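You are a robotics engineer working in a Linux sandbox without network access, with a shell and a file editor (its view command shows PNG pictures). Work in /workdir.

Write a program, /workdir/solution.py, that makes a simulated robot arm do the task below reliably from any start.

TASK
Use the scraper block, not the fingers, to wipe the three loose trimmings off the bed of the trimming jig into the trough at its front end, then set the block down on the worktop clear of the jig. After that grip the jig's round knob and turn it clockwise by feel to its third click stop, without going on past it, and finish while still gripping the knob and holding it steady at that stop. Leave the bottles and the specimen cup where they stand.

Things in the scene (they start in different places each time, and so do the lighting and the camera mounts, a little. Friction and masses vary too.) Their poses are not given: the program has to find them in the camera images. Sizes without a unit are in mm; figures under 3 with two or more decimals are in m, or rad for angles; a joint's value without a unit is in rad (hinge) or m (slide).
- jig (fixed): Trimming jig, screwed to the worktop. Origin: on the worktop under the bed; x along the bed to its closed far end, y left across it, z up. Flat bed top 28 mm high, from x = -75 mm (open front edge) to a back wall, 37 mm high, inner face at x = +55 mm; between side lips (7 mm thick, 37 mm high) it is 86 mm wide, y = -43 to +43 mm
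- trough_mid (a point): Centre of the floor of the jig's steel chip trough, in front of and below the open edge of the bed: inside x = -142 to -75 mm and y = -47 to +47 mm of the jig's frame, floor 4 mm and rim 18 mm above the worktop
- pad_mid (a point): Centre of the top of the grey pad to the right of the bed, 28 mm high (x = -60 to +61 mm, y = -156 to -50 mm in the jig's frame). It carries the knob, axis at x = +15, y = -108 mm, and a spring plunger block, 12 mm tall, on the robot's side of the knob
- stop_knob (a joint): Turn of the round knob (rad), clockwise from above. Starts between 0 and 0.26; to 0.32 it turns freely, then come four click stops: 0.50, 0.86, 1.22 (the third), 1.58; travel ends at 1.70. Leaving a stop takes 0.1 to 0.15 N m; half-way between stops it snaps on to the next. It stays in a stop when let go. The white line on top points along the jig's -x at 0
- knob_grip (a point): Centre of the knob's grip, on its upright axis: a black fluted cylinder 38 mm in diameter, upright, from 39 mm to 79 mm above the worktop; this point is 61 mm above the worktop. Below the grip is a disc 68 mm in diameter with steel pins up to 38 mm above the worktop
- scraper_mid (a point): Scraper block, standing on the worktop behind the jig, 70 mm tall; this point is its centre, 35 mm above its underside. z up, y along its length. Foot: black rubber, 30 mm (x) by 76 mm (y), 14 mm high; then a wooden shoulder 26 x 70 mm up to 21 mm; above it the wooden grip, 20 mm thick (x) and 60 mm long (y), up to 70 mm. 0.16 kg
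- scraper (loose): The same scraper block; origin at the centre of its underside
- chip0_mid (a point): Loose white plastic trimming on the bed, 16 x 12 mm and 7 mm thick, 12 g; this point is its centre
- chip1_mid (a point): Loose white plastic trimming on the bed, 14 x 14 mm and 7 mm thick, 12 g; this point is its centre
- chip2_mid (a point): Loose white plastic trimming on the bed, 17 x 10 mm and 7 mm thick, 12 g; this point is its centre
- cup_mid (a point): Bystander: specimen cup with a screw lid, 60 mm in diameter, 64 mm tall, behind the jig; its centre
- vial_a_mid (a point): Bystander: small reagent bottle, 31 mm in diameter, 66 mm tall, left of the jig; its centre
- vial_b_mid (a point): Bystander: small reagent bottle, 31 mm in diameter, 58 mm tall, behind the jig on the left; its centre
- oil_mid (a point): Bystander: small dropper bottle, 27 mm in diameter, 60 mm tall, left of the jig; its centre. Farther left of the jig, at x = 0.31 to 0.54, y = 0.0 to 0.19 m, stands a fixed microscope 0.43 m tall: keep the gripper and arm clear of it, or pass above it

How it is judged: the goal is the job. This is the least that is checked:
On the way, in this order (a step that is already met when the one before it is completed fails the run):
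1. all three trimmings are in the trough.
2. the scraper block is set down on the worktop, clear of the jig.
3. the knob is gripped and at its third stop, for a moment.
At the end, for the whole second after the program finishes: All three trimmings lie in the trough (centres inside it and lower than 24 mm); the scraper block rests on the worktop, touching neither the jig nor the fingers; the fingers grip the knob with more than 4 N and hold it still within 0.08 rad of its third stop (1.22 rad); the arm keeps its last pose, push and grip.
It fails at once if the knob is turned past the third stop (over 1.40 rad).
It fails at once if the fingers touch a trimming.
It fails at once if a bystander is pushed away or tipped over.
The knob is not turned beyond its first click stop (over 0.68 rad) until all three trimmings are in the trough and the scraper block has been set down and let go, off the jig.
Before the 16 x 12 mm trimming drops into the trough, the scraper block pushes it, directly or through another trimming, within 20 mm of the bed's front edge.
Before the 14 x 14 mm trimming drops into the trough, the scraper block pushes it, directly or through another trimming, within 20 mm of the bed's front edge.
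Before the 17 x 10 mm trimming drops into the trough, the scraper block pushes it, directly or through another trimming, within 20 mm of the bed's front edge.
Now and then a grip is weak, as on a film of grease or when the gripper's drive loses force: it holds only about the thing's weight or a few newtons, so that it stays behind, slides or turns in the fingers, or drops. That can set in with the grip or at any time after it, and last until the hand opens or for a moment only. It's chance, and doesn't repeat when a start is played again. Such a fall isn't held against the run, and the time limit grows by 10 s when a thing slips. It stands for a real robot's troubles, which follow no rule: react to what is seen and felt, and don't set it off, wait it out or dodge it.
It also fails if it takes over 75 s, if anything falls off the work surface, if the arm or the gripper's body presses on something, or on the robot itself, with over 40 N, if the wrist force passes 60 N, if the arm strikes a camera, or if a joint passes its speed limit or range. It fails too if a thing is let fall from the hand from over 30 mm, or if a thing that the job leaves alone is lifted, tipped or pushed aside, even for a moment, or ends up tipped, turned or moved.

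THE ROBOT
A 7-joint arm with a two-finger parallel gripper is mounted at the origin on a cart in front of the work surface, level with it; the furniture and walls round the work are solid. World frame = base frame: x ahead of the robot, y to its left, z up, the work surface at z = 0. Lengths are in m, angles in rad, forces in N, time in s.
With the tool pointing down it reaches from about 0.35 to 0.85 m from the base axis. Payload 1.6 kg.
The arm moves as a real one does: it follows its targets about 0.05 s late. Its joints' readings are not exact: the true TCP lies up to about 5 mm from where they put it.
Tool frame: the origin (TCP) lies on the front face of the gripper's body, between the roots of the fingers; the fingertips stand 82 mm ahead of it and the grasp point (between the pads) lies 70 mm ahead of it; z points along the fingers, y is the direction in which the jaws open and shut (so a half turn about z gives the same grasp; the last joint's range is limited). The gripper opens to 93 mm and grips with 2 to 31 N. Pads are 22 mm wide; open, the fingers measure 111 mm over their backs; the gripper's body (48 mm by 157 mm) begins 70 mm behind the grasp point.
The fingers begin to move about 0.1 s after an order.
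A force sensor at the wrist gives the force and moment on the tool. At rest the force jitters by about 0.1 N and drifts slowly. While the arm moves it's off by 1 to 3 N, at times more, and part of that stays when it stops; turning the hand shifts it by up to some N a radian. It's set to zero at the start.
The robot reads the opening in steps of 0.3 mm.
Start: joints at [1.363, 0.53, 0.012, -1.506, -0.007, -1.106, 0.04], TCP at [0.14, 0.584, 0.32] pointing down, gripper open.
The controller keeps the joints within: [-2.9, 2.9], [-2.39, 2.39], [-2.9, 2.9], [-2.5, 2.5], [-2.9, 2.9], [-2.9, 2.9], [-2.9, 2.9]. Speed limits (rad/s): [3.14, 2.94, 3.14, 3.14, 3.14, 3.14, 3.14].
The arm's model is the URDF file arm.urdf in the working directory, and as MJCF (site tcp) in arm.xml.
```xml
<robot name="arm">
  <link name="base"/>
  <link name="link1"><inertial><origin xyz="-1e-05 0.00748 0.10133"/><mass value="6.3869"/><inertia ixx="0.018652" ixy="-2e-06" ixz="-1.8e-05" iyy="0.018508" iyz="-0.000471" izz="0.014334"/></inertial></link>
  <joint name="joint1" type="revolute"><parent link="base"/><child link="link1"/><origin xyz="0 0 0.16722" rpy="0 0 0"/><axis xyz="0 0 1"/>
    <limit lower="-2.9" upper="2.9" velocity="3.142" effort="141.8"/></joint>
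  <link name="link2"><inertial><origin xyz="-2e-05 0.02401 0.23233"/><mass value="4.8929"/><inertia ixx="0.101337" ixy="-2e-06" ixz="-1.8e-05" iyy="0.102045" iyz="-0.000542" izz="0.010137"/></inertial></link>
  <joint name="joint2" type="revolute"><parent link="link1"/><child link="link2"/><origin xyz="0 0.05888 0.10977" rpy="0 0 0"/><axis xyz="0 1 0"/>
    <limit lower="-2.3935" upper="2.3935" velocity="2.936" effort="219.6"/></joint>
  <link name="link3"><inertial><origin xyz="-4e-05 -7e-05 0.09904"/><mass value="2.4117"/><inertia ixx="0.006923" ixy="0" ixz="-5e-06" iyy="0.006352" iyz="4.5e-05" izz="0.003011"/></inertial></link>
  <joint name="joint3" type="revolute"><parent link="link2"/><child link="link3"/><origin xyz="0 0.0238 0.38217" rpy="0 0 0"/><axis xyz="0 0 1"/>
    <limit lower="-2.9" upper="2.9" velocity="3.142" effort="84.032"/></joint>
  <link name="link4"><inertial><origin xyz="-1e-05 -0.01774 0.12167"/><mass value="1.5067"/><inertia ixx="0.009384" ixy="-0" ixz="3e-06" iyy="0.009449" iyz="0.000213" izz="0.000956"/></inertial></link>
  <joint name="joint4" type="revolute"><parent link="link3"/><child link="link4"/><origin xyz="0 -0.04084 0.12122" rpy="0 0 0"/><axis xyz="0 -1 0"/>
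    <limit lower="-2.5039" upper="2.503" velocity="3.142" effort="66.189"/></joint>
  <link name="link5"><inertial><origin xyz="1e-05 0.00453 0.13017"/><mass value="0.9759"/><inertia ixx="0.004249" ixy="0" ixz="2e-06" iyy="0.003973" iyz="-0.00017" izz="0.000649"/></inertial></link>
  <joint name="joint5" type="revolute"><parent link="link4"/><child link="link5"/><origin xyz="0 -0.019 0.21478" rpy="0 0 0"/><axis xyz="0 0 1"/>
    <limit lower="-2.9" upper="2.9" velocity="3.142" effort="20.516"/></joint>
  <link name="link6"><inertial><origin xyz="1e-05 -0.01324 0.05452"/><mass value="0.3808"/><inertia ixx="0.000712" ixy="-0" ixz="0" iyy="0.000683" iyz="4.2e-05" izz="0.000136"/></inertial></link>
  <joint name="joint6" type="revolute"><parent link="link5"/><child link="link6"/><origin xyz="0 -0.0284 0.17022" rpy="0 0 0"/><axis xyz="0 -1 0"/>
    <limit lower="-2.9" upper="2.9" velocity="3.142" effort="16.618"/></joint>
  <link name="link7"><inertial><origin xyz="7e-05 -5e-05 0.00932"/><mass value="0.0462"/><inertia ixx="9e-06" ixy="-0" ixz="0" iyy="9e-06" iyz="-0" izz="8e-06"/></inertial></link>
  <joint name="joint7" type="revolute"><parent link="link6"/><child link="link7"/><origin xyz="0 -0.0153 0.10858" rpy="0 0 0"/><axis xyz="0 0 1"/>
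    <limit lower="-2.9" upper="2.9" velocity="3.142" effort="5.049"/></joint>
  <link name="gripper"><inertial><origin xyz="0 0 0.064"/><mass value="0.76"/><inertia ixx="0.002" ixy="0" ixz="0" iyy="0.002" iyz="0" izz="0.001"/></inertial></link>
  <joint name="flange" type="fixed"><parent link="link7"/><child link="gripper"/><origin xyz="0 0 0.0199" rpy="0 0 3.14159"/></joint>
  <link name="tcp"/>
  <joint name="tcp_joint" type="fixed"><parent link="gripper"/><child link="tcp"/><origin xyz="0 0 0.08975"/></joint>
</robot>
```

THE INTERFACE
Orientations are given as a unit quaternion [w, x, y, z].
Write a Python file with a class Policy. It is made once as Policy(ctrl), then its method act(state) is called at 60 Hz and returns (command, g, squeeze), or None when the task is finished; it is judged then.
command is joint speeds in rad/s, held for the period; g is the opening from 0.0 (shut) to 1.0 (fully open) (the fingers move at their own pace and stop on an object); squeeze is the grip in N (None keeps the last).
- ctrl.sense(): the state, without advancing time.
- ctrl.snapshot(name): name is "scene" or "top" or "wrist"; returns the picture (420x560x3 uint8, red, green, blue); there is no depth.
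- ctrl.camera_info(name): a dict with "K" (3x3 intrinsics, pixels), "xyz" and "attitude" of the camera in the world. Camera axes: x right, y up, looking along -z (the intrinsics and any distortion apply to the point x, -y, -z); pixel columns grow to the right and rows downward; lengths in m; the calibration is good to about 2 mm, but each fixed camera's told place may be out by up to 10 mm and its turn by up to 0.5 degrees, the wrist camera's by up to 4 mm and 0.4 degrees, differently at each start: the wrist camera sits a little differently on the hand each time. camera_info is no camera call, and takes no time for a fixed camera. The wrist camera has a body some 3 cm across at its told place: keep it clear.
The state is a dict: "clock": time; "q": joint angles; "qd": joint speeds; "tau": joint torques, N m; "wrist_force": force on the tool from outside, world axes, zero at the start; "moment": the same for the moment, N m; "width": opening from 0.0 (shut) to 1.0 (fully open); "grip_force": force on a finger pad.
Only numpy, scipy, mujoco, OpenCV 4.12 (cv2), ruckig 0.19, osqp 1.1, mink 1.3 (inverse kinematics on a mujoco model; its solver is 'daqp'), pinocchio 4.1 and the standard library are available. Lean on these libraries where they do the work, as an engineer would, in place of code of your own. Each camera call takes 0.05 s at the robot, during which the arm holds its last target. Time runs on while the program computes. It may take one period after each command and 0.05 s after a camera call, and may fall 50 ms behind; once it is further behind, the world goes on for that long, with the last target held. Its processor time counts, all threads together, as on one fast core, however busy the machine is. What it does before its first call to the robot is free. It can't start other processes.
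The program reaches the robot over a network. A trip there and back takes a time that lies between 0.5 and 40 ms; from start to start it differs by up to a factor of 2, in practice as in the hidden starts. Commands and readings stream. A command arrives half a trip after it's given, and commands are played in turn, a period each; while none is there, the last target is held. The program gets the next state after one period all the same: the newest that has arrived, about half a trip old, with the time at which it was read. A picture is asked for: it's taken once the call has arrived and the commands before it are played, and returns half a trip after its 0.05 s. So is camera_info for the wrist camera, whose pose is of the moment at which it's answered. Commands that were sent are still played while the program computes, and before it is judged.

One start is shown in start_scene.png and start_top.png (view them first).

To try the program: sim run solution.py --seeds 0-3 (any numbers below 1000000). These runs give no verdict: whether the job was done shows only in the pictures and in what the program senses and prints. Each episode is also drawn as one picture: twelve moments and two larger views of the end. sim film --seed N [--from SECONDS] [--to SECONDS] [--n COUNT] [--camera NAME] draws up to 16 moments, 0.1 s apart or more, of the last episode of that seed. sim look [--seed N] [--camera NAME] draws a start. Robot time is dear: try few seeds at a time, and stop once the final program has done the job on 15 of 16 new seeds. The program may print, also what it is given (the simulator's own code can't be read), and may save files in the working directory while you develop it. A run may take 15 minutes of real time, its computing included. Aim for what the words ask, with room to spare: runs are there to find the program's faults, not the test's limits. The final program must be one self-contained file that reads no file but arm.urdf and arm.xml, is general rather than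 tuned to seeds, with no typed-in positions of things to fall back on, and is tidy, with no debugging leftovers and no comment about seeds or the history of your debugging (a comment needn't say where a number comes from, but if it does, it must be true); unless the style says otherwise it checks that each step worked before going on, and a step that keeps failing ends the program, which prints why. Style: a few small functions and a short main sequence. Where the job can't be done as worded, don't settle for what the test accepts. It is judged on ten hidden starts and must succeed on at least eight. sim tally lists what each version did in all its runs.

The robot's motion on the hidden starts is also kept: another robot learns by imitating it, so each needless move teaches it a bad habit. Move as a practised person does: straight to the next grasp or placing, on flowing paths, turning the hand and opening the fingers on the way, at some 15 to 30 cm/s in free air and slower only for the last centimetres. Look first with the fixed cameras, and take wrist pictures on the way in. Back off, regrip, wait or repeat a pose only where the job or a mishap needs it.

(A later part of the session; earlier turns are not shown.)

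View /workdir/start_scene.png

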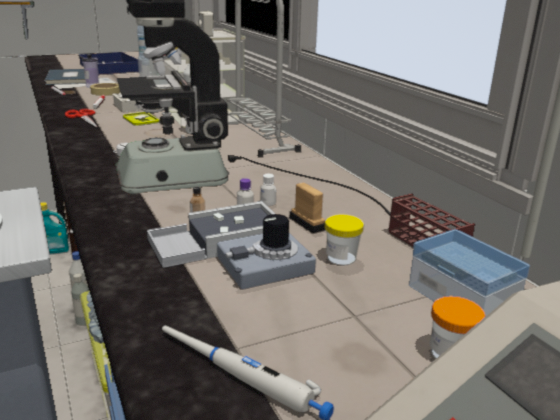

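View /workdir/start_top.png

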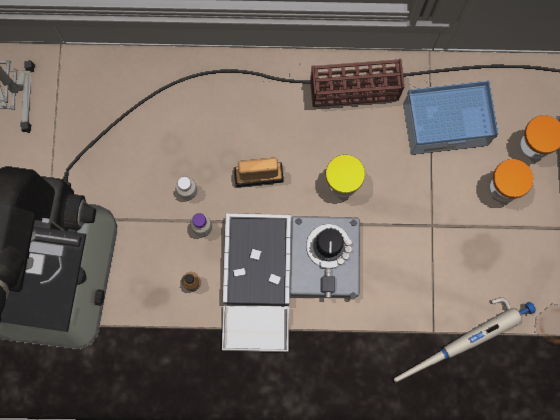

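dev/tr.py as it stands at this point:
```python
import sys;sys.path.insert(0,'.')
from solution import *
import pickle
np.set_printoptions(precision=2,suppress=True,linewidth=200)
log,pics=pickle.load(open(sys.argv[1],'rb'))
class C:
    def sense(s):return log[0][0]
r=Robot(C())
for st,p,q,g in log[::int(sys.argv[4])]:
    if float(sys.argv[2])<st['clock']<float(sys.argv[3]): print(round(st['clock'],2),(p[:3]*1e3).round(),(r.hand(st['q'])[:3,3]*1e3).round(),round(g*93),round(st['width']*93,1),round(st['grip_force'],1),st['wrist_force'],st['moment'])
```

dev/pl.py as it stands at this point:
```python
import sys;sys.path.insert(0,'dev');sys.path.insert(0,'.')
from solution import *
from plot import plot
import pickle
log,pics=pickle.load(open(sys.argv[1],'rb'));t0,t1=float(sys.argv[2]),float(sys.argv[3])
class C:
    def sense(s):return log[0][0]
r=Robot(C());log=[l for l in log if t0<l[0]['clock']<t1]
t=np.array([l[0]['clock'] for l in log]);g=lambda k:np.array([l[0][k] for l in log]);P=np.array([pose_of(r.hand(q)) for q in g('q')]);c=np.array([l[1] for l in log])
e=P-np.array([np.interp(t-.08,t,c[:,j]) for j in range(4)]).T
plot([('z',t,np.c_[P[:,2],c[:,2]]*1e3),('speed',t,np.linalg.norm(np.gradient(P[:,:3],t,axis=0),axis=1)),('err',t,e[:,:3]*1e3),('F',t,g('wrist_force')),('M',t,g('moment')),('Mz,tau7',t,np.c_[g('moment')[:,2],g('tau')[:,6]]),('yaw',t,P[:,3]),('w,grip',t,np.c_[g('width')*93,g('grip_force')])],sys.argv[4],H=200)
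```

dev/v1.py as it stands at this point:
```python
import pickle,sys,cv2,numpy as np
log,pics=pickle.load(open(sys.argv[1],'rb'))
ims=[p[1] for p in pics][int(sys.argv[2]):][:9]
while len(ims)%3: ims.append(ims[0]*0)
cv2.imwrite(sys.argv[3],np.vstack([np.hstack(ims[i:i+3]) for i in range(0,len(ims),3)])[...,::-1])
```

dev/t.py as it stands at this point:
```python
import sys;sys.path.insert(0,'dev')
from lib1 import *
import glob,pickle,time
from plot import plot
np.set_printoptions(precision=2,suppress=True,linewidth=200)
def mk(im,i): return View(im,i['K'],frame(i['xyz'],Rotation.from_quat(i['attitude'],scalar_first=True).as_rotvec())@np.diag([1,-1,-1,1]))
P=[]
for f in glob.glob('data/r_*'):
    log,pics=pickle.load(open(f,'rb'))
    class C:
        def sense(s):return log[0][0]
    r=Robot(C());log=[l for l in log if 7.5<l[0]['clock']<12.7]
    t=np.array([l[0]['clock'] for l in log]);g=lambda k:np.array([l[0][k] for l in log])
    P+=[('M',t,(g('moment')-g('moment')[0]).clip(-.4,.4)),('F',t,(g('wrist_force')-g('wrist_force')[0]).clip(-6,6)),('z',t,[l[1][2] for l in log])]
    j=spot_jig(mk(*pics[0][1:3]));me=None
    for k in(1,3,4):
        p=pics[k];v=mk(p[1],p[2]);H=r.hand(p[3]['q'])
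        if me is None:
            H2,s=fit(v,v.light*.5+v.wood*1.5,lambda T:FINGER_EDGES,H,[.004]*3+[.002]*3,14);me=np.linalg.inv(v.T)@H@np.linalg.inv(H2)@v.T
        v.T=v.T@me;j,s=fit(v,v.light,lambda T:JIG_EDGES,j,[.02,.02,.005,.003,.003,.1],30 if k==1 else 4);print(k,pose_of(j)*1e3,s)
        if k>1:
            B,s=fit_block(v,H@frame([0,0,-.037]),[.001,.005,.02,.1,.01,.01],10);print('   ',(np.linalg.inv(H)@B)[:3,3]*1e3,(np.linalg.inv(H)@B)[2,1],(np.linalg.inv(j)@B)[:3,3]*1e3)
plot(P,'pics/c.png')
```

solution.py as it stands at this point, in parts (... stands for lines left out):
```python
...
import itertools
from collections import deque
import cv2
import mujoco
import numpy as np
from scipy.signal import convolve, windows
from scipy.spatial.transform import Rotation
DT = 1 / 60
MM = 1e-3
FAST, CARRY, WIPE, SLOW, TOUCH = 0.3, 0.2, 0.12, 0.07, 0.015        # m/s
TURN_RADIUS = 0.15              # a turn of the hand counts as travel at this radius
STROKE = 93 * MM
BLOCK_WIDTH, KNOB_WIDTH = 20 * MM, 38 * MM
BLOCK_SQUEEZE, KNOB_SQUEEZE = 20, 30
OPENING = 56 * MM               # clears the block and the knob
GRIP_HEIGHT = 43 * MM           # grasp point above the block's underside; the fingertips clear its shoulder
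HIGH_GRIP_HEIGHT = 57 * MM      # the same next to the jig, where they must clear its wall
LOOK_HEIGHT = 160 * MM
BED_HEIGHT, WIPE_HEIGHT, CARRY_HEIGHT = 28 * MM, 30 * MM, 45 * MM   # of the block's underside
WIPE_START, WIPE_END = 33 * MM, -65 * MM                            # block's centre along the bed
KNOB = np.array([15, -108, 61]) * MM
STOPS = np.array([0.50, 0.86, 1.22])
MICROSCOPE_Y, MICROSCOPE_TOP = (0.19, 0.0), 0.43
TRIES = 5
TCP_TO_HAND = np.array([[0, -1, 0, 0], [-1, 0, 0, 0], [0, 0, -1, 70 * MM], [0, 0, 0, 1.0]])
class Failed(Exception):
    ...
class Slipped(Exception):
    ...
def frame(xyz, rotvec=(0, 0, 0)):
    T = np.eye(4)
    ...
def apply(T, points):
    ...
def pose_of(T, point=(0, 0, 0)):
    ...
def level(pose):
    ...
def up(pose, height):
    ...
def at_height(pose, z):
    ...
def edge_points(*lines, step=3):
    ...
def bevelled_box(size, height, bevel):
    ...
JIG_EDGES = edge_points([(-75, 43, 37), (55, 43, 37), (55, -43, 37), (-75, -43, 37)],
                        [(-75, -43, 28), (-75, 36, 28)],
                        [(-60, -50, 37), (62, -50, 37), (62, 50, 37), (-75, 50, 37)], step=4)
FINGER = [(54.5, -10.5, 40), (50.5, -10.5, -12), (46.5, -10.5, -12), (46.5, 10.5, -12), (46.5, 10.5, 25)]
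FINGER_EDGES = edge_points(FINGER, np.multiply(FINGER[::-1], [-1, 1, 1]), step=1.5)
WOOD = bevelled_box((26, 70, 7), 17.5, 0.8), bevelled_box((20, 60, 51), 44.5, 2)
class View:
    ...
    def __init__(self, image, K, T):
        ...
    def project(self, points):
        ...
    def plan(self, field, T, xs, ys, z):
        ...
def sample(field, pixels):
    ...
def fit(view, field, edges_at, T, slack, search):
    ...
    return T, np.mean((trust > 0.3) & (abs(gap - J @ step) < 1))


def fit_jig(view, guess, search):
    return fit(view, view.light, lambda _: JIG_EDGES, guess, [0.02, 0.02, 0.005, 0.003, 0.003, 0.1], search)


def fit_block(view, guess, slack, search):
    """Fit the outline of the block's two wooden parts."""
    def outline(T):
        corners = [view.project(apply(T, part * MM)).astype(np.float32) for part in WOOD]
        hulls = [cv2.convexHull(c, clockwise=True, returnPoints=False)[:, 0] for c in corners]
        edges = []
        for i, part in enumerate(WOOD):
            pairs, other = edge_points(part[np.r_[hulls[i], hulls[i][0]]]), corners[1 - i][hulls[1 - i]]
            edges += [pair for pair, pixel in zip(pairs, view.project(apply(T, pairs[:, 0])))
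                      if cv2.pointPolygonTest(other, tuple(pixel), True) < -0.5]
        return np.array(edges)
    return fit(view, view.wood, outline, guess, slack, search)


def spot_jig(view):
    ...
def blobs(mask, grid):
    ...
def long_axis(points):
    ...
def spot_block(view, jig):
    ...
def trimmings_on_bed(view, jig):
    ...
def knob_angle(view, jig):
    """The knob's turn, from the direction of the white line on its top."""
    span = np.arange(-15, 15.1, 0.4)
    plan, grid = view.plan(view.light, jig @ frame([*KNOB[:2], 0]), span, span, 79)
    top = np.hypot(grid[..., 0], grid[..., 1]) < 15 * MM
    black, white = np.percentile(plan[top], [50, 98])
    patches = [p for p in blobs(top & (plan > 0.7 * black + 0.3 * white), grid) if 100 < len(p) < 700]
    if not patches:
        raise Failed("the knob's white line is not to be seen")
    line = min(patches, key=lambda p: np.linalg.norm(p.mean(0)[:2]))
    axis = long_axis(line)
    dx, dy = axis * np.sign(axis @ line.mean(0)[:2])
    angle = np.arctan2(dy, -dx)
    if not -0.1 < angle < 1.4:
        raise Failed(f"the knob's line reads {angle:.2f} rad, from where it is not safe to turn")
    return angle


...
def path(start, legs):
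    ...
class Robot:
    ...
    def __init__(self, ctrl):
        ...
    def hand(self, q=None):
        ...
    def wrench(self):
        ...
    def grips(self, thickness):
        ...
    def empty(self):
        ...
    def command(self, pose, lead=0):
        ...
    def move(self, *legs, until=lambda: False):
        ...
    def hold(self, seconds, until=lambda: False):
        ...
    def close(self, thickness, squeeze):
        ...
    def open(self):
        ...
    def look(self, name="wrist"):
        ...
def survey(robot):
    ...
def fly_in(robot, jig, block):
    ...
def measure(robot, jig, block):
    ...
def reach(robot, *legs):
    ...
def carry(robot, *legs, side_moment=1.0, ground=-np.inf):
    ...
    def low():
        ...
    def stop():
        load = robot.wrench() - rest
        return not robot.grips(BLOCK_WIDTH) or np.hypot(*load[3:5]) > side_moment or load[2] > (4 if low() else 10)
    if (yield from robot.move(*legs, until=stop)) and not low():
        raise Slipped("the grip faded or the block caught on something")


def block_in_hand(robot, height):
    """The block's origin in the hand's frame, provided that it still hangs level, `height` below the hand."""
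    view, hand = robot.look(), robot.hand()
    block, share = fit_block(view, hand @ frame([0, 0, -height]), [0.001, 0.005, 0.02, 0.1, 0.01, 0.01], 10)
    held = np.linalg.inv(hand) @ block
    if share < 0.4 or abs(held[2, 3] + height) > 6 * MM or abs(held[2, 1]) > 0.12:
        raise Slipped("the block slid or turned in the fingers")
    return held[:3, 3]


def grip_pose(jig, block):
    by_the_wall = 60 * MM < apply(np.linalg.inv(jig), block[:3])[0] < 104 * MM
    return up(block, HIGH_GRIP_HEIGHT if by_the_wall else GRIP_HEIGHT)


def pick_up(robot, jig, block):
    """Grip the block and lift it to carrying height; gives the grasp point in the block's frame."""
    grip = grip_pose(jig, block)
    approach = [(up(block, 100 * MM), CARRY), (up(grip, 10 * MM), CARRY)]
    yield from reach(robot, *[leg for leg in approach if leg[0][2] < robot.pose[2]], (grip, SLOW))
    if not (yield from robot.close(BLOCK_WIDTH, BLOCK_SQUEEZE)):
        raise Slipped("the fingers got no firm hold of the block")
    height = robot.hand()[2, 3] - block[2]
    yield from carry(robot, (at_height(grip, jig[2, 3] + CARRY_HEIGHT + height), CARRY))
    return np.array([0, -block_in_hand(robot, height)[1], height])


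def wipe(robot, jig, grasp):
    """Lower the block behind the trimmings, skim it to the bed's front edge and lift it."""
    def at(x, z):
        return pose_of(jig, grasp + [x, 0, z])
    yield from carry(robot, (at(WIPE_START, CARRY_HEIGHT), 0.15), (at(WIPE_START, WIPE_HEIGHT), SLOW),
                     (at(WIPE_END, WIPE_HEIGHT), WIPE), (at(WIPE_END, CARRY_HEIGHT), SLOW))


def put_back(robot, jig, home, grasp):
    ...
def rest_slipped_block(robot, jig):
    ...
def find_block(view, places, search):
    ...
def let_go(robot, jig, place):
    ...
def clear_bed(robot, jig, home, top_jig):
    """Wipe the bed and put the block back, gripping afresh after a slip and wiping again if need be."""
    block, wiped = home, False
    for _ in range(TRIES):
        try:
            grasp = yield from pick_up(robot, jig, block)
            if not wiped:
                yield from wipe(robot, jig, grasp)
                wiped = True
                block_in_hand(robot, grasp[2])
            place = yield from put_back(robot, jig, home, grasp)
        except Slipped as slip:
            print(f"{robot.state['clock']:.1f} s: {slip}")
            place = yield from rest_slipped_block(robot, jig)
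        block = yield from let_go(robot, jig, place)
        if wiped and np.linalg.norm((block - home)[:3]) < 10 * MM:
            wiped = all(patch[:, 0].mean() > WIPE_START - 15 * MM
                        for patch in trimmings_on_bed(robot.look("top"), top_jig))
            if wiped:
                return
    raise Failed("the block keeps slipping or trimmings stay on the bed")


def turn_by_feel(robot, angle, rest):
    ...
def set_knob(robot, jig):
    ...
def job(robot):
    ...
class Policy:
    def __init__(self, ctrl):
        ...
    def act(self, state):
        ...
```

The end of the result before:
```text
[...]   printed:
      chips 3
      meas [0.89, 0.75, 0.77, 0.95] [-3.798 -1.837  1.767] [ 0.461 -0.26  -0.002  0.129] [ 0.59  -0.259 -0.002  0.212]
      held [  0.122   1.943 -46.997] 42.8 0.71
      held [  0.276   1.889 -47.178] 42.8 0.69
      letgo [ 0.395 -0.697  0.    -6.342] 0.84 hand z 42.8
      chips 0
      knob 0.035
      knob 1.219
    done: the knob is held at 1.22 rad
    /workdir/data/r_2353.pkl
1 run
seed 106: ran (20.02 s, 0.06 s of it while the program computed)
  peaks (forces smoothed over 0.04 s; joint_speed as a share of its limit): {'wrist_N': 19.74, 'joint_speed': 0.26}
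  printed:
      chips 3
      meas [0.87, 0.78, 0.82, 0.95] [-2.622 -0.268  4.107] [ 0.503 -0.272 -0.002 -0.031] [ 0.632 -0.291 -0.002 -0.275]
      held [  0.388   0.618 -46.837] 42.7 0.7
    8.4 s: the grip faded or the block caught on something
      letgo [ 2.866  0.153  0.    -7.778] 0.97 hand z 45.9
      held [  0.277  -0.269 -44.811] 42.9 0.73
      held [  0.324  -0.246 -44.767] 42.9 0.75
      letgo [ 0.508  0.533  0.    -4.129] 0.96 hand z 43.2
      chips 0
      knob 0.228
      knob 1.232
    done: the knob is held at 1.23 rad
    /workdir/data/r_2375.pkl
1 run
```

```bash
cd /workdir; python3 dev/tr.py data/r_2375.pkl 8.0 8.8 1; python3 dev/pl.py data/r_2353.pkl 6.5 12 pics/c.png; python3 dev/v1.py data/r_2375.pkl 1 pics/a.png
```

View /workdir/pics/c.png

View /workdir/pics/a.png

```text
8.02 [ 551. -276.   86.] [ 560. -278.   86.] 0 20.0 20.0 [ 0.73 -1.67 -0.76] [-0.03  0.01 -0.  ]
8.03 [ 549. -276.   86.] [ 557. -278.   86.] 0 20.0 20.0 [ 0.47 -2.37 -0.39] [-0.05  0.02 -0.  ]
8.05 [ 547. -276.   85.] [ 555. -277.   86.] 0 20.0 20.0 [ 0.8  -2.28 -0.98] [-0.05  0.02 -0.  ]
8.07 [ 546. -276.   85.] [ 553. -277.   86.] 0 20.0 20.0 [ 1.06 -2.98 -0.92] [-0.05  0.02  0.  ]
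8.08 [ 544. -275.   85.] [ 551. -277.   86.] 0 20.0 20.0 [ 0.26 -3.76 -1.97] [-0.04  0.02  0.01]
8.1 [ 543. -275.   84.] [ 550. -276.   86.] 0 20.0 20.0 [ 0.94 -3.21 -1.66] [-0.03  0.02 -0.01]
8.12 [ 541. -275.   84.] [ 548. -276.   86.] 0 20.0 20.0 [ 1.23 -2.47 -2.02] [-0.04  0.03 -0.01]
8.13 [ 540. -275.   83.] [ 546. -276.   85.] 0 20.0 20.0 [ 1.26 -1.94 -1.26] [-0.05  0.03 -0.01]
8.15 [ 539. -274.   82.] [ 545. -275.   85.] 0 20.0 20.0 [ 0.35 -1.59 -1.13] [-0.04  0.03 -0.  ]
8.17 [ 539. -274.   82.] [ 543. -275.   85.] 0 20.0 20.0 [ 0.37 -2.32 -0.66] [-0.05  0.03 -0.01]
8.18 [ 538. -274.   81.] [ 542. -275.   84.] 0 20.0 20.0 [ 1.04 -2.85 -0.86] [-0.04  0.03  0.  ]
8.2 [ 537. -274.   80.] [ 541. -275.   84.] 0 20.0 20.0 [ 0.64 -3.   -1.67] [-0.04  0.03 -0.  ]
8.22 [ 537. -274.   79.] [ 540. -275.   83.] 0 20.0 20.0 [ 0.25 -2.4  -1.97] [-0.05  0.02 -0.01]
8.23 [ 536. -274.   78.] [ 539. -275.   83.] 0 20.0 20.0 [-0.27 -2.36 -1.53] [-0.05  0.02 -0.01]
8.25 [ 536. -274.   77.] [ 538. -274.   82.] 0 20.0 20.0 [-0.49 -1.95 -0.77] [-0.04  0.02  0.  ]
8.27 [ 535. -274.   76.] [ 537. -274.   81.] 0 20.0 20.0 [ 0.09 -2.67 -1.46] [-0.04  0.01 -0.01]
8.28 [ 534. -274.   76.] [ 537. -274.   80.] 0 20.0 20.0 [ 0.91 -2.48 -1.44] [-0.04  0.01  0.  ]
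8.3 [ 534. -274.   75.] [ 536. -274.   79.] 0 20.0 20.0 [ 1.79 -3.11 -1.13] [-0.05  0.   -0.  ]
8.32 [ 533. -274.   74.] [ 535. -274.   79.] 0 20.0 20.0 [ 0.49 -3.79 -1.05] [-0.04 -0.01 -0.  ]
8.33 [ 532. -274.   74.] [ 535. -274.   78.] 0 20.0 20.0 [ 0.83 -3.73 -1.35] [-0.05 -0.01  0.  ]
8.35 [ 531. -274.   73.] [ 534. -274.   77.] 0 20.0 20.0 [ 1.4  -3.18 -1.94] [-0.05 -0.03 -0.  ]
8.37 [ 530. -274.   73.] [ 533. -274.   76.] 0 20.0 20.0 [ 2.16 -3.1  -2.23] [-0.05 -0.03 -0.  ]
8.38 [ 528. -274.   72.] [ 532. -274.   75.] 0 20.0 20.0 [ 1.05 -3.3  -1.84] [-0.05 -0.04  0.01]
8.4 [ 527. -274.   72.] [ 531. -274.   74.] 0 20.0 20.0 [ 1.39 -3.87 -1.44] [-0.05 -0.03 -0.01]
8.42 [ 525. -274.   72.] [ 530. -274.   74.] 0 20.0 20.0 [ 1.81 -3.6  -1.81] [-0.04 -0.02 -0.01]
8.43 [ 524. -274.   71.] [ 529. -274.   73.] 0 20.0 20.0 [ 1.75 -2.17  1.52] [ 0.13 -0.22  0.04]
8.45 [ 524. -274.   71.] [ 529. -273.   72.] 0 20.0 20.0 [ 8.95  4.48 20.9 ] [ 1.14 -1.8   0.08]
8.47 [ 524. -274.   71.] [ 529. -273.   72.] 56 20.0 20.0 [ 8.57  6.03 29.38] [ 1.52 -1.48  0.1 ]
8.48 [ 524. -274.   71.] [ 529. -273.   72.] 56 20.0 20.0 [ 7.54  2.79 20.88] [ 0.97 -1.22  0.08]
8.5 [ 524. -274.   71.] [ 529. -273.   73.] 56 20.0 20.0 [ 5.69 -3.14  2.84] [-0.06 -0.71  0.03]
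8.52 [ 524. -274.   71.] [ 528. -273.   73.] 56 20.0 20.0 [ 1.9  -4.13 -0.91] [-0.08 -0.21  0.  ]
8.53 [ 524. -274.   71.] [ 527. -273.   72.] 56 20.0 20.0 [ 0.78 -3.11  1.1 ] [-0.03 -0.24  0.02]
8.55 [ 524. -274.   71.] [ 526. -273.   72.] 56 20.0 20.0 [ 3.72 -2.66  7.67] [ 0.07 -0.91  0.02]
8.57 [ 524. -274.   71.] [ 526. -274.   72.] 56 20.0 20.0 [ 4.79 -0.58 10.81] [ 0.48 -1.06  0.02]
8.58 [ 524. -274.   71.] [ 526. -274.   72.] 56 20.3 0.2 [ 2.56 -4.77  1.33] [-0.09 -0.17  0.03]
8.6 [ 524. -274.   71.] [ 526. -274.   72.] 56 22.1 0.0 [ 0.09 -4.2  -1.14] [-0.05  0.02 -0.  ]
8.62 [ 524. -274.   71.] [ 525. -273.   72.] 56 24.8 0.0 [ 0.85 -3.65 -0.18] [-0.02 -0.01  0.  ]
8.63 [ 524. -274.   71.] [ 525. -273.   72.] 56 28.0 0.0 [ 0.89 -3.58 -0.81] [-0.05 -0.02 -0.01]
8.65 [ 524. -274.   71.] [ 525. -274.   72.] 56 31.9 0.0 [ 0.53 -3.66 -0.69] [-0.05  0.02  0.01]
8.67 [ 524. -274.   71.] [ 524. -274.   72.] 56 36.1 0.0 [ 0.86 -3.38  0.05] [-0.05 -0.01  0.01]
8.68 [ 524. -274.   71.] [ 524. -274.   71.] 56 40.6 0.0 [ 0.64 -3.36 -0.27] [-0.05  0.01  0.01]
8.7 [ 524. -274.   71.] [ 524. -274.   71.] 56 45.0 0.0 [ 0.8  -3.07 -0.23] [-0.05  0.   -0.  ]
8.79 [ 524. -274.   71.] [ 524. -274.   71.] 56 54.3 0.0 [ 0.88 -3.51  0.07] [-0.06 -0.01 -0.01]
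```

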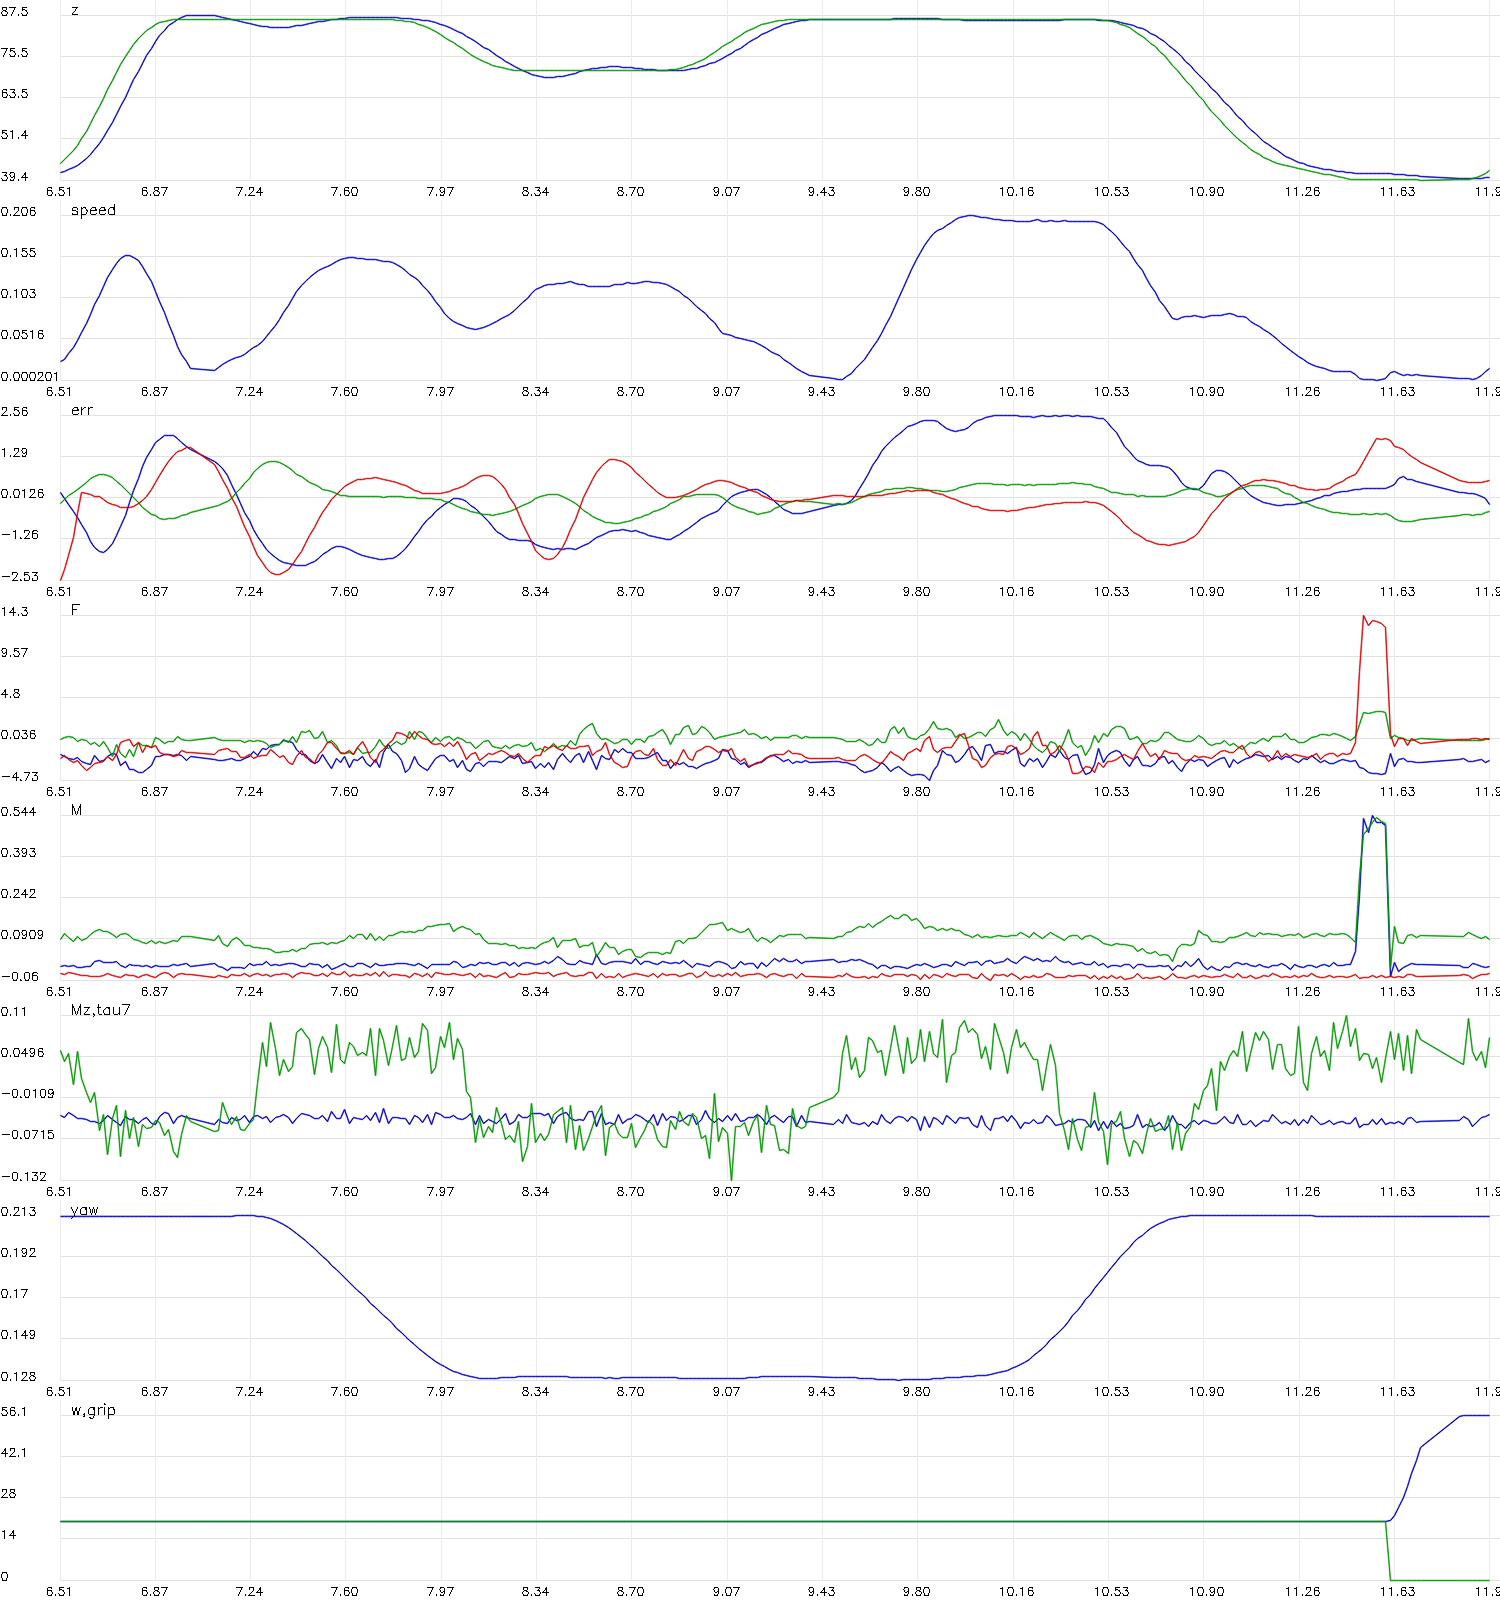

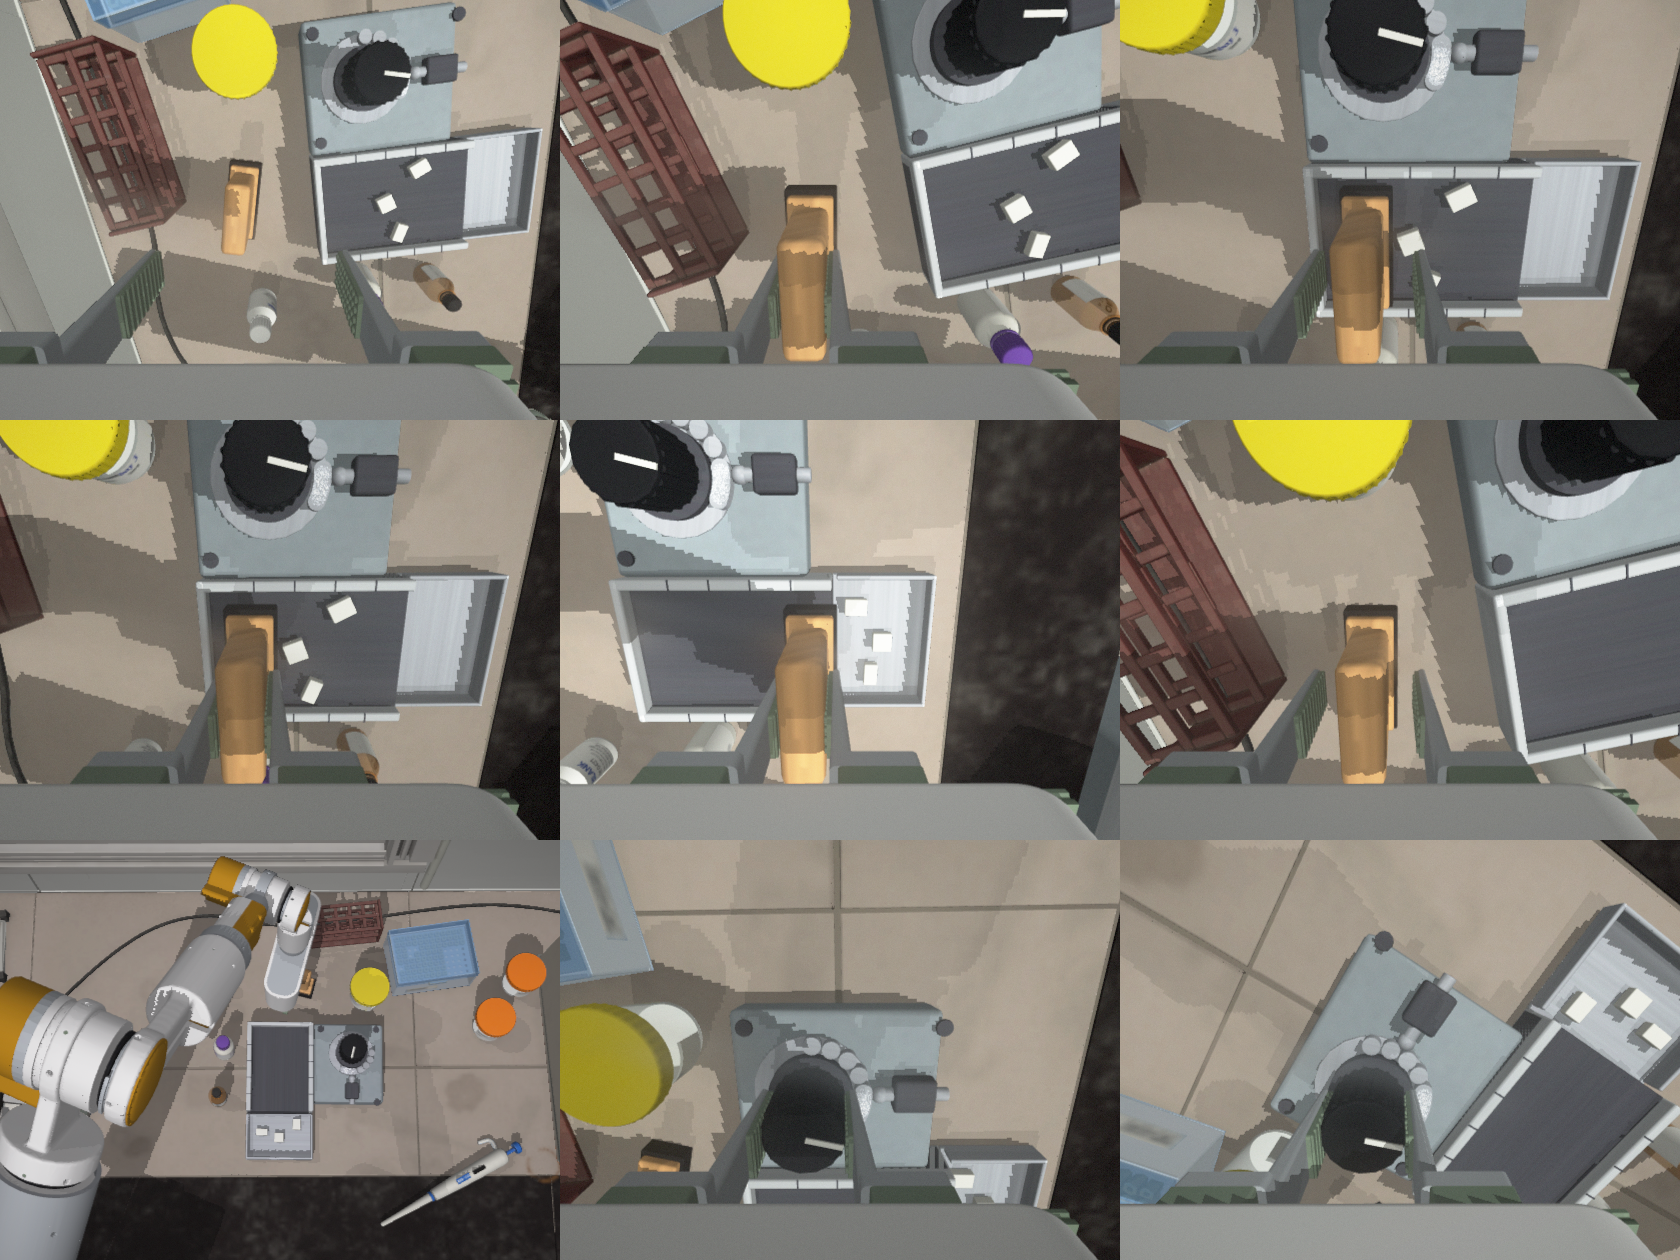

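```bash
cd /workdir; cp solution.py dev/v2.py; python3 - <<'E'
s=open('solution.py').read()
s=s.replace('''    black, white = np.percentile(plan[top], [50, 98])
    patches = [p for p in blobs(top & (plan > 0.7 * black + 0.3 * white), grid) if 100 < len(p) < 700]
''','''    contrast = np.log((plan + 0.1) / (cv2.morphologyEx(plan, cv2.MORPH_OPEN, np.ones((15, 15))) + 0.1))
    white = top & (contrast > 0.5 * np.percentile(contrast[top], 98))
    patches = [patch for patch in blobs(white, grid) if 100 < len(patch) < 700]
''').replace("min(patches, key=lambda p: np.linalg.norm(p.mean(0)[:2]))","min(patches, key=lambda patch: np.linalg.norm(patch.mean(0)[:2]))")
a=s.index('def block_in_hand');b=s.index('def grip_pose')
s=s[:a]+'''def block_in_hand(robot, height):
    """The block's frame in the hand's, for a block gripped about `height` above its underside."""
    view, hand = robot.look(), robot.hand()
    block, share = fit_block(view, hand @ frame([0, 0, -height]), [0.001, 0.005, 0.02, 0.1, 0.01, 0.01], 10)
    if share < 0.4:
        raise Slipped("the block is not where it should be in the fingers")
    return np.linalg.inv(hand) @ block


def check_hold(robot, held):
    """Make sure that the block sits in the hand as it did when it was gripped."""
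    change = np.linalg.inv(held) @ block_in_hand(robot, -held[2, 3])
    if abs(change[2, 3]) > 2.5 * MM or abs(change[2, 1]) > 0.06:
        raise Slipped("the block slid or turned in the fingers")


'''+s[b:]
s=s.replace('''"""Grip the block and lift it to carrying height; gives the grasp point in the block's frame."""''','''"""Grip the block and lift it; gives the grasp point in the block's frame and the block as seen in the hand."""''')
s=s.replace('''    height = robot.hand()[2, 3] - block[2]
''','''    height = robot.hand()[2, 3] - block[2]
    held = block_in_hand(robot, height)
''').replace('''    return np.array([0, -block_in_hand(robot, height)[1], height])''','''    check_hold(robot, held)
    return np.array([0, -held[1, 3], height]), held''')
s=s.replace("grasp = yield from pick_up","grasp, held = yield from pick_up").replace("block_in_hand(robot, grasp[2])","check_hold(robot, held)")
s=s.replace('''    yield from carry(robot, (at(WIPE_START, CARRY_HEIGHT), 0.15), (at(WIPE_START, WIPE_HEIGHT), SLOW),
''','''    dip = 1.5 * MM      # the arm swings low as the stroke begins
    yield from carry(robot, (at(WIPE_START, CARRY_HEIGHT), 0.15), (at(WIPE_START, WIPE_HEIGHT + dip), 0.05),
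''')
open('solution.py','w').write(s)
E
cat > dev/t.py <<'E'
import sys;sys.path.insert(0,'.');sys.path.insert(0,'dev')
import solution as S, v2
from solution import *
import glob,pickle
np.set_printoptions(precision=2,suppress=True,linewidth=200)
for f in sorted(glob.glob('data/r_*')):
    log,pics=pickle.load(open(f,'rb'))
    class C:
        k=0
        def sense(s):return pics[s.k][3]
        def snapshot(s,n):return pics[s.k][1]
        def camera_info(s,n):return pics[s.k][2]
    c=C();r=Robot(c);tj,tb=survey(r);c.k=1
    try: next(measure(r,tj,tb));print('remeasure');continue
    except StopIteration as e: jig,b=e.value
    o=[];h=[];ref=None
    for c.k in range(2,len(pics)):
        if pics[c.k][0]!='wrist':continue
        v=r.look();p=apply(np.linalg.inv(jig),r.hand()[:3,3])
        if p[1]<-.08: o.append('%.3f/%.3f'%(v2.knob_angle(v,jig),knob_angle(v,jig)))
        elif abs(r.state['width']*93-20)<1:
            try: H=block_in_hand(r,.037 if f<'data/r_1700' else .044);h.append('%.1f/%.3f'%(H[2,3]*1e3,H[2,1]))
            except Slipped: h.append('x')
    print(f[7:11],o,h)
E
python3 dev/t.py
```

```text
1513 ['0.196/0.199', '0.207/0.205', '1.204/1.202'] ['-41.7/-0.030', '-41.3/-0.029', '-40.6/-0.024']
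1514 ['0.051/0.050', '0.052/0.050', '1.206/1.208'] ['-37.1/-0.044', '-37.2/-0.042', '-36.9/-0.041']
1673 ['0.029/0.026', '1.209/1.209'] ['-38.3/-0.058', '-37.5/-0.039']
1674 ['0.194/0.195', '1.227/1.229'] ['-39.4/-0.049', '-38.3/-0.034']
1676 [] []
1678 ['0.179/0.179', '1.219/1.223'] ['-37.0/-0.046', '-37.3/-0.042']
1798 ['0.257/0.250', '0.252/0.251', '0.258/0.255', '0.853/0.854', '0.852/0.850', '1.218/1.221'] ['-45.0/-0.042', '-61.3/-0.120', '-45.0/-0.038', '-44.5/-0.025']
1821 [] ['-47.1/-0.070', 'x']
1905 [] ['-46.8/-0.063']
1927 [] ['-45.2/-0.040', '-43.5/-0.030']
2026 [] ['-46.5/-0.067', '-57.0/-0.044', '-56.3/-0.038']
2048 ['0.140/0.139', '1.221/1.221'] ['-45.2/-0.041', '-43.6/-0.044', '-43.0/-0.028', '-43.8/-0.035']
2134 ['0.017/0.012', '1.013/1.014', '1.015/1.007', '1.218/1.217'] ['-46.8/-0.063', '-56.9/-0.042', '-56.3/-0.042', '-45.8/-0.052']
2353 ['0.035/0.032', '1.219/1.219'] ['-47.0/-0.038', '-47.1/-0.039']
2375 ['0.228/0.227', '1.232/1.233'] ['-46.9/-0.028', '-44.8/-0.030', '-44.7/-0.029']
```

```bash
cd /workdir; python3 - <<'E'
s=open('solution.py').read()
s=s.replace('''def fit_block(view, guess, slack, search):
    """Fit the outline of the block's two wooden parts."""''','''def fit_block(view, guess, slack, search, hidden_from=np.inf):
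    """Fit the outline of the block's two wooden parts, leaving out what lies beyond y = hidden_from."""''')
s=s.replace("if cv2.pointPolygonTest(other, tuple(pixel), True) < -0.5]","if pair[0, 1] < hidden_from and cv2.pointPolygonTest(other, tuple(pixel), True) < -0.5]")
a=s.index('def block_in_hand');b=s.index('def grip_pose')
s=s[:a]+'''def block_in_hand(robot, guess):
    """The block's frame in the hand's, from its near part: the gripper's body may hide the far end."""
    view, hand = robot.look(), robot.hand()
    block, share = fit_block(view, hand @ guess, [0.001, 0.003, 0.01, 0.05, 0.01, 0.01], 8, hidden_from=20 * MM)
    if share < 0.4:
        raise Slipped("the block is not where it should be in the fingers")
    return np.linalg.inv(hand) @ block


def check_hold(robot, held):
    """Make sure that the block sits in the hand as it did when it was gripped."""
    change = np.linalg.inv(held) @ block_in_hand(robot, held)
    if abs(change[2, 3]) > 2.5 * MM or abs(change[2, 1]) > 0.06:
        raise Slipped("the block slid or turned in the fingers")


'''+s[b:]
s=s.replace("held = block_in_hand(robot, height)","held = block_in_hand(robot, frame([0, 0, -height]))")
open('solution.py','w').write(s)
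t=open('dev/t.py').read()
t=t.replace("try: H=block_in_hand(r,.037 if f<'data/r_1700' else .044);h.append('%.1f/%.3f'%(H[2,3]*1e3,H[2,1]))","""try:
                z=.037 if f<'data/r_1700' else .043
                Hs=[block_in_hand(r,frame([0,0,-z+d])) for d in(-.002,0,.002)];H=Hs[1];H2=block_in_hand(r,H if ref is None else ref);ref=H if ref is None else ref
                h.append('[%.1f %.1f %.1f|y%.1f p%.3f|d %.1f %.3f s%.2f]'%(*[x[2,3]*1e3 for x in Hs],H[1,3]*1e3,H[2,1],(np.linalg.inv(ref)@H2)[2,3]*1e3,(np.linalg.inv(ref)@H2)[2,1],SH[-1]))""").replace("print(f[7:11],o,h)","print(f[7:11],*h)").replace("for f in sorted","SH=[];_f=S.fit\ndef ff(*a):\n    x=_f(*a);SH.append(x[1]);return x\nS.fit=ff\nfor f in sorted")
open('dev/t.py','w').write(t)
E
python3 dev/t.py
```

```text
1513 [-40.9 -40.9 -40.9|y3.7 p-0.027|d -0.5 -0.003 s0.87] [-41.0 -41.3 -41.2|y3.8 p-0.029|d -0.4 -0.000 s0.87] [-40.2 -40.1 -40.0|y3.5 p-0.022|d 0.1 0.003 s0.87]
1514 [-36.0 -35.8 -35.8|y0.6 p-0.034|d -0.5 -0.006 s0.85] [-35.9 -35.8 -35.7|y0.5 p-0.035|d -0.5 -0.005 s0.87] [-34.9 -34.8 -34.9|y0.4 p-0.030|d 0.6 0.002 s0.78]
1673 [-36.8 -36.6 -36.7|y0.4 p-0.042|d -0.1 -0.003 s0.87] [-36.3 -36.2 -36.0|y0.4 p-0.033|d 0.4 0.011 s0.80]
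1674 [-37.4 -37.3 -37.4|y0.6 p-0.038|d -0.7 -0.004 s0.87] [-36.5 -36.6 -36.4|y0.6 p-0.027|d 0.3 0.010 s0.76]
1676
1678 [-36.1 -36.0 -35.8|y0.6 p-0.039|d 0.1 -0.000 s0.85] [-35.2 -35.2 -35.1|y0.7 p-0.030|d 0.7 0.006 s0.83]
1798 [-41.7 -41.8 -41.6|y-0.9 p-0.025|d 0.1 -0.004 s0.88] [-66.6 -66.5 -66.4|y1.0 p-0.056|d -24.8 -0.032 s0.80] [-41.5 -41.3 -41.1|y-1.0 p-0.027|d 0.5 0.001 s0.87] [-40.5 -40.4 -40.3|y-1.1 p-0.014|d 1.2 0.010 s0.88]
1821 [-41.6 -41.5 -41.5|y-0.0 p-0.045|d -0.1 -0.000 s0.87] x
1905 [-41.6 -41.4 -41.3|y0.0 p-0.042|d -0.3 -0.005 s0.87]
1927 [-43.4 -43.2 -43.4|y0.9 p-0.030|d -0.7 -0.006 s0.87] [-43.1 -42.9 -42.8|y-0.8 p-0.023|d -0.4 0.003 s0.89]
2026 [-41.3 -41.1 -41.0|y0.1 p-0.041|d 0.1 -0.004 s0.87] [-56.1 -56.0 -55.9|y-0.0 p-0.037|d -14.7 0.001 s0.90] [-55.1 -54.8 -55.0|y-0.3 p-0.033|d -13.7 0.007 s0.86]
2048 [-43.5 -43.6 -43.5|y1.0 p-0.030|d -0.4 -0.006 s0.89] [-43.0 -42.9 -42.7|y-1.1 p-0.034|d 0.0 -0.007 s0.88] [-42.6 -42.7 -42.6|y-0.8 p-0.023|d 0.5 0.004 s0.83] [-43.7 -43.7 -43.7|y-0.7 p-0.028|d -0.6 -0.000 s0.90]
2134 [-41.6 -41.4 -41.3|y0.0 p-0.042|d -0.3 -0.005 s0.87] [-56.2 -55.5 -55.5|y-0.0 p-0.033|d -14.4 0.004 s0.92] [-55.0 -54.9 -54.7|y-0.2 p-0.033|d -13.4 0.009 s0.86] [-41.5 -41.9 -41.9|y-0.5 p-0.036|d -0.7 0.001 s0.88]
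2353 [-42.8 -42.8 -42.8|y1.3 p-0.024|d -0.2 -0.004 s0.88] [-41.6 -41.5 -41.5|y1.1 p-0.015|d 0.9 0.006 s0.88]
2375 [-47.2 -47.1 -47.4|y0.8 p-0.018|d -0.5 -0.001 s0.93] [-43.1 -43.4 -43.1|y-0.4 p-0.021|d 3.9 -0.000 s0.88] [-43.9 -43.8 -43.7|y-0.4 p-0.025|d 3.1 -0.005 s0.90]
```

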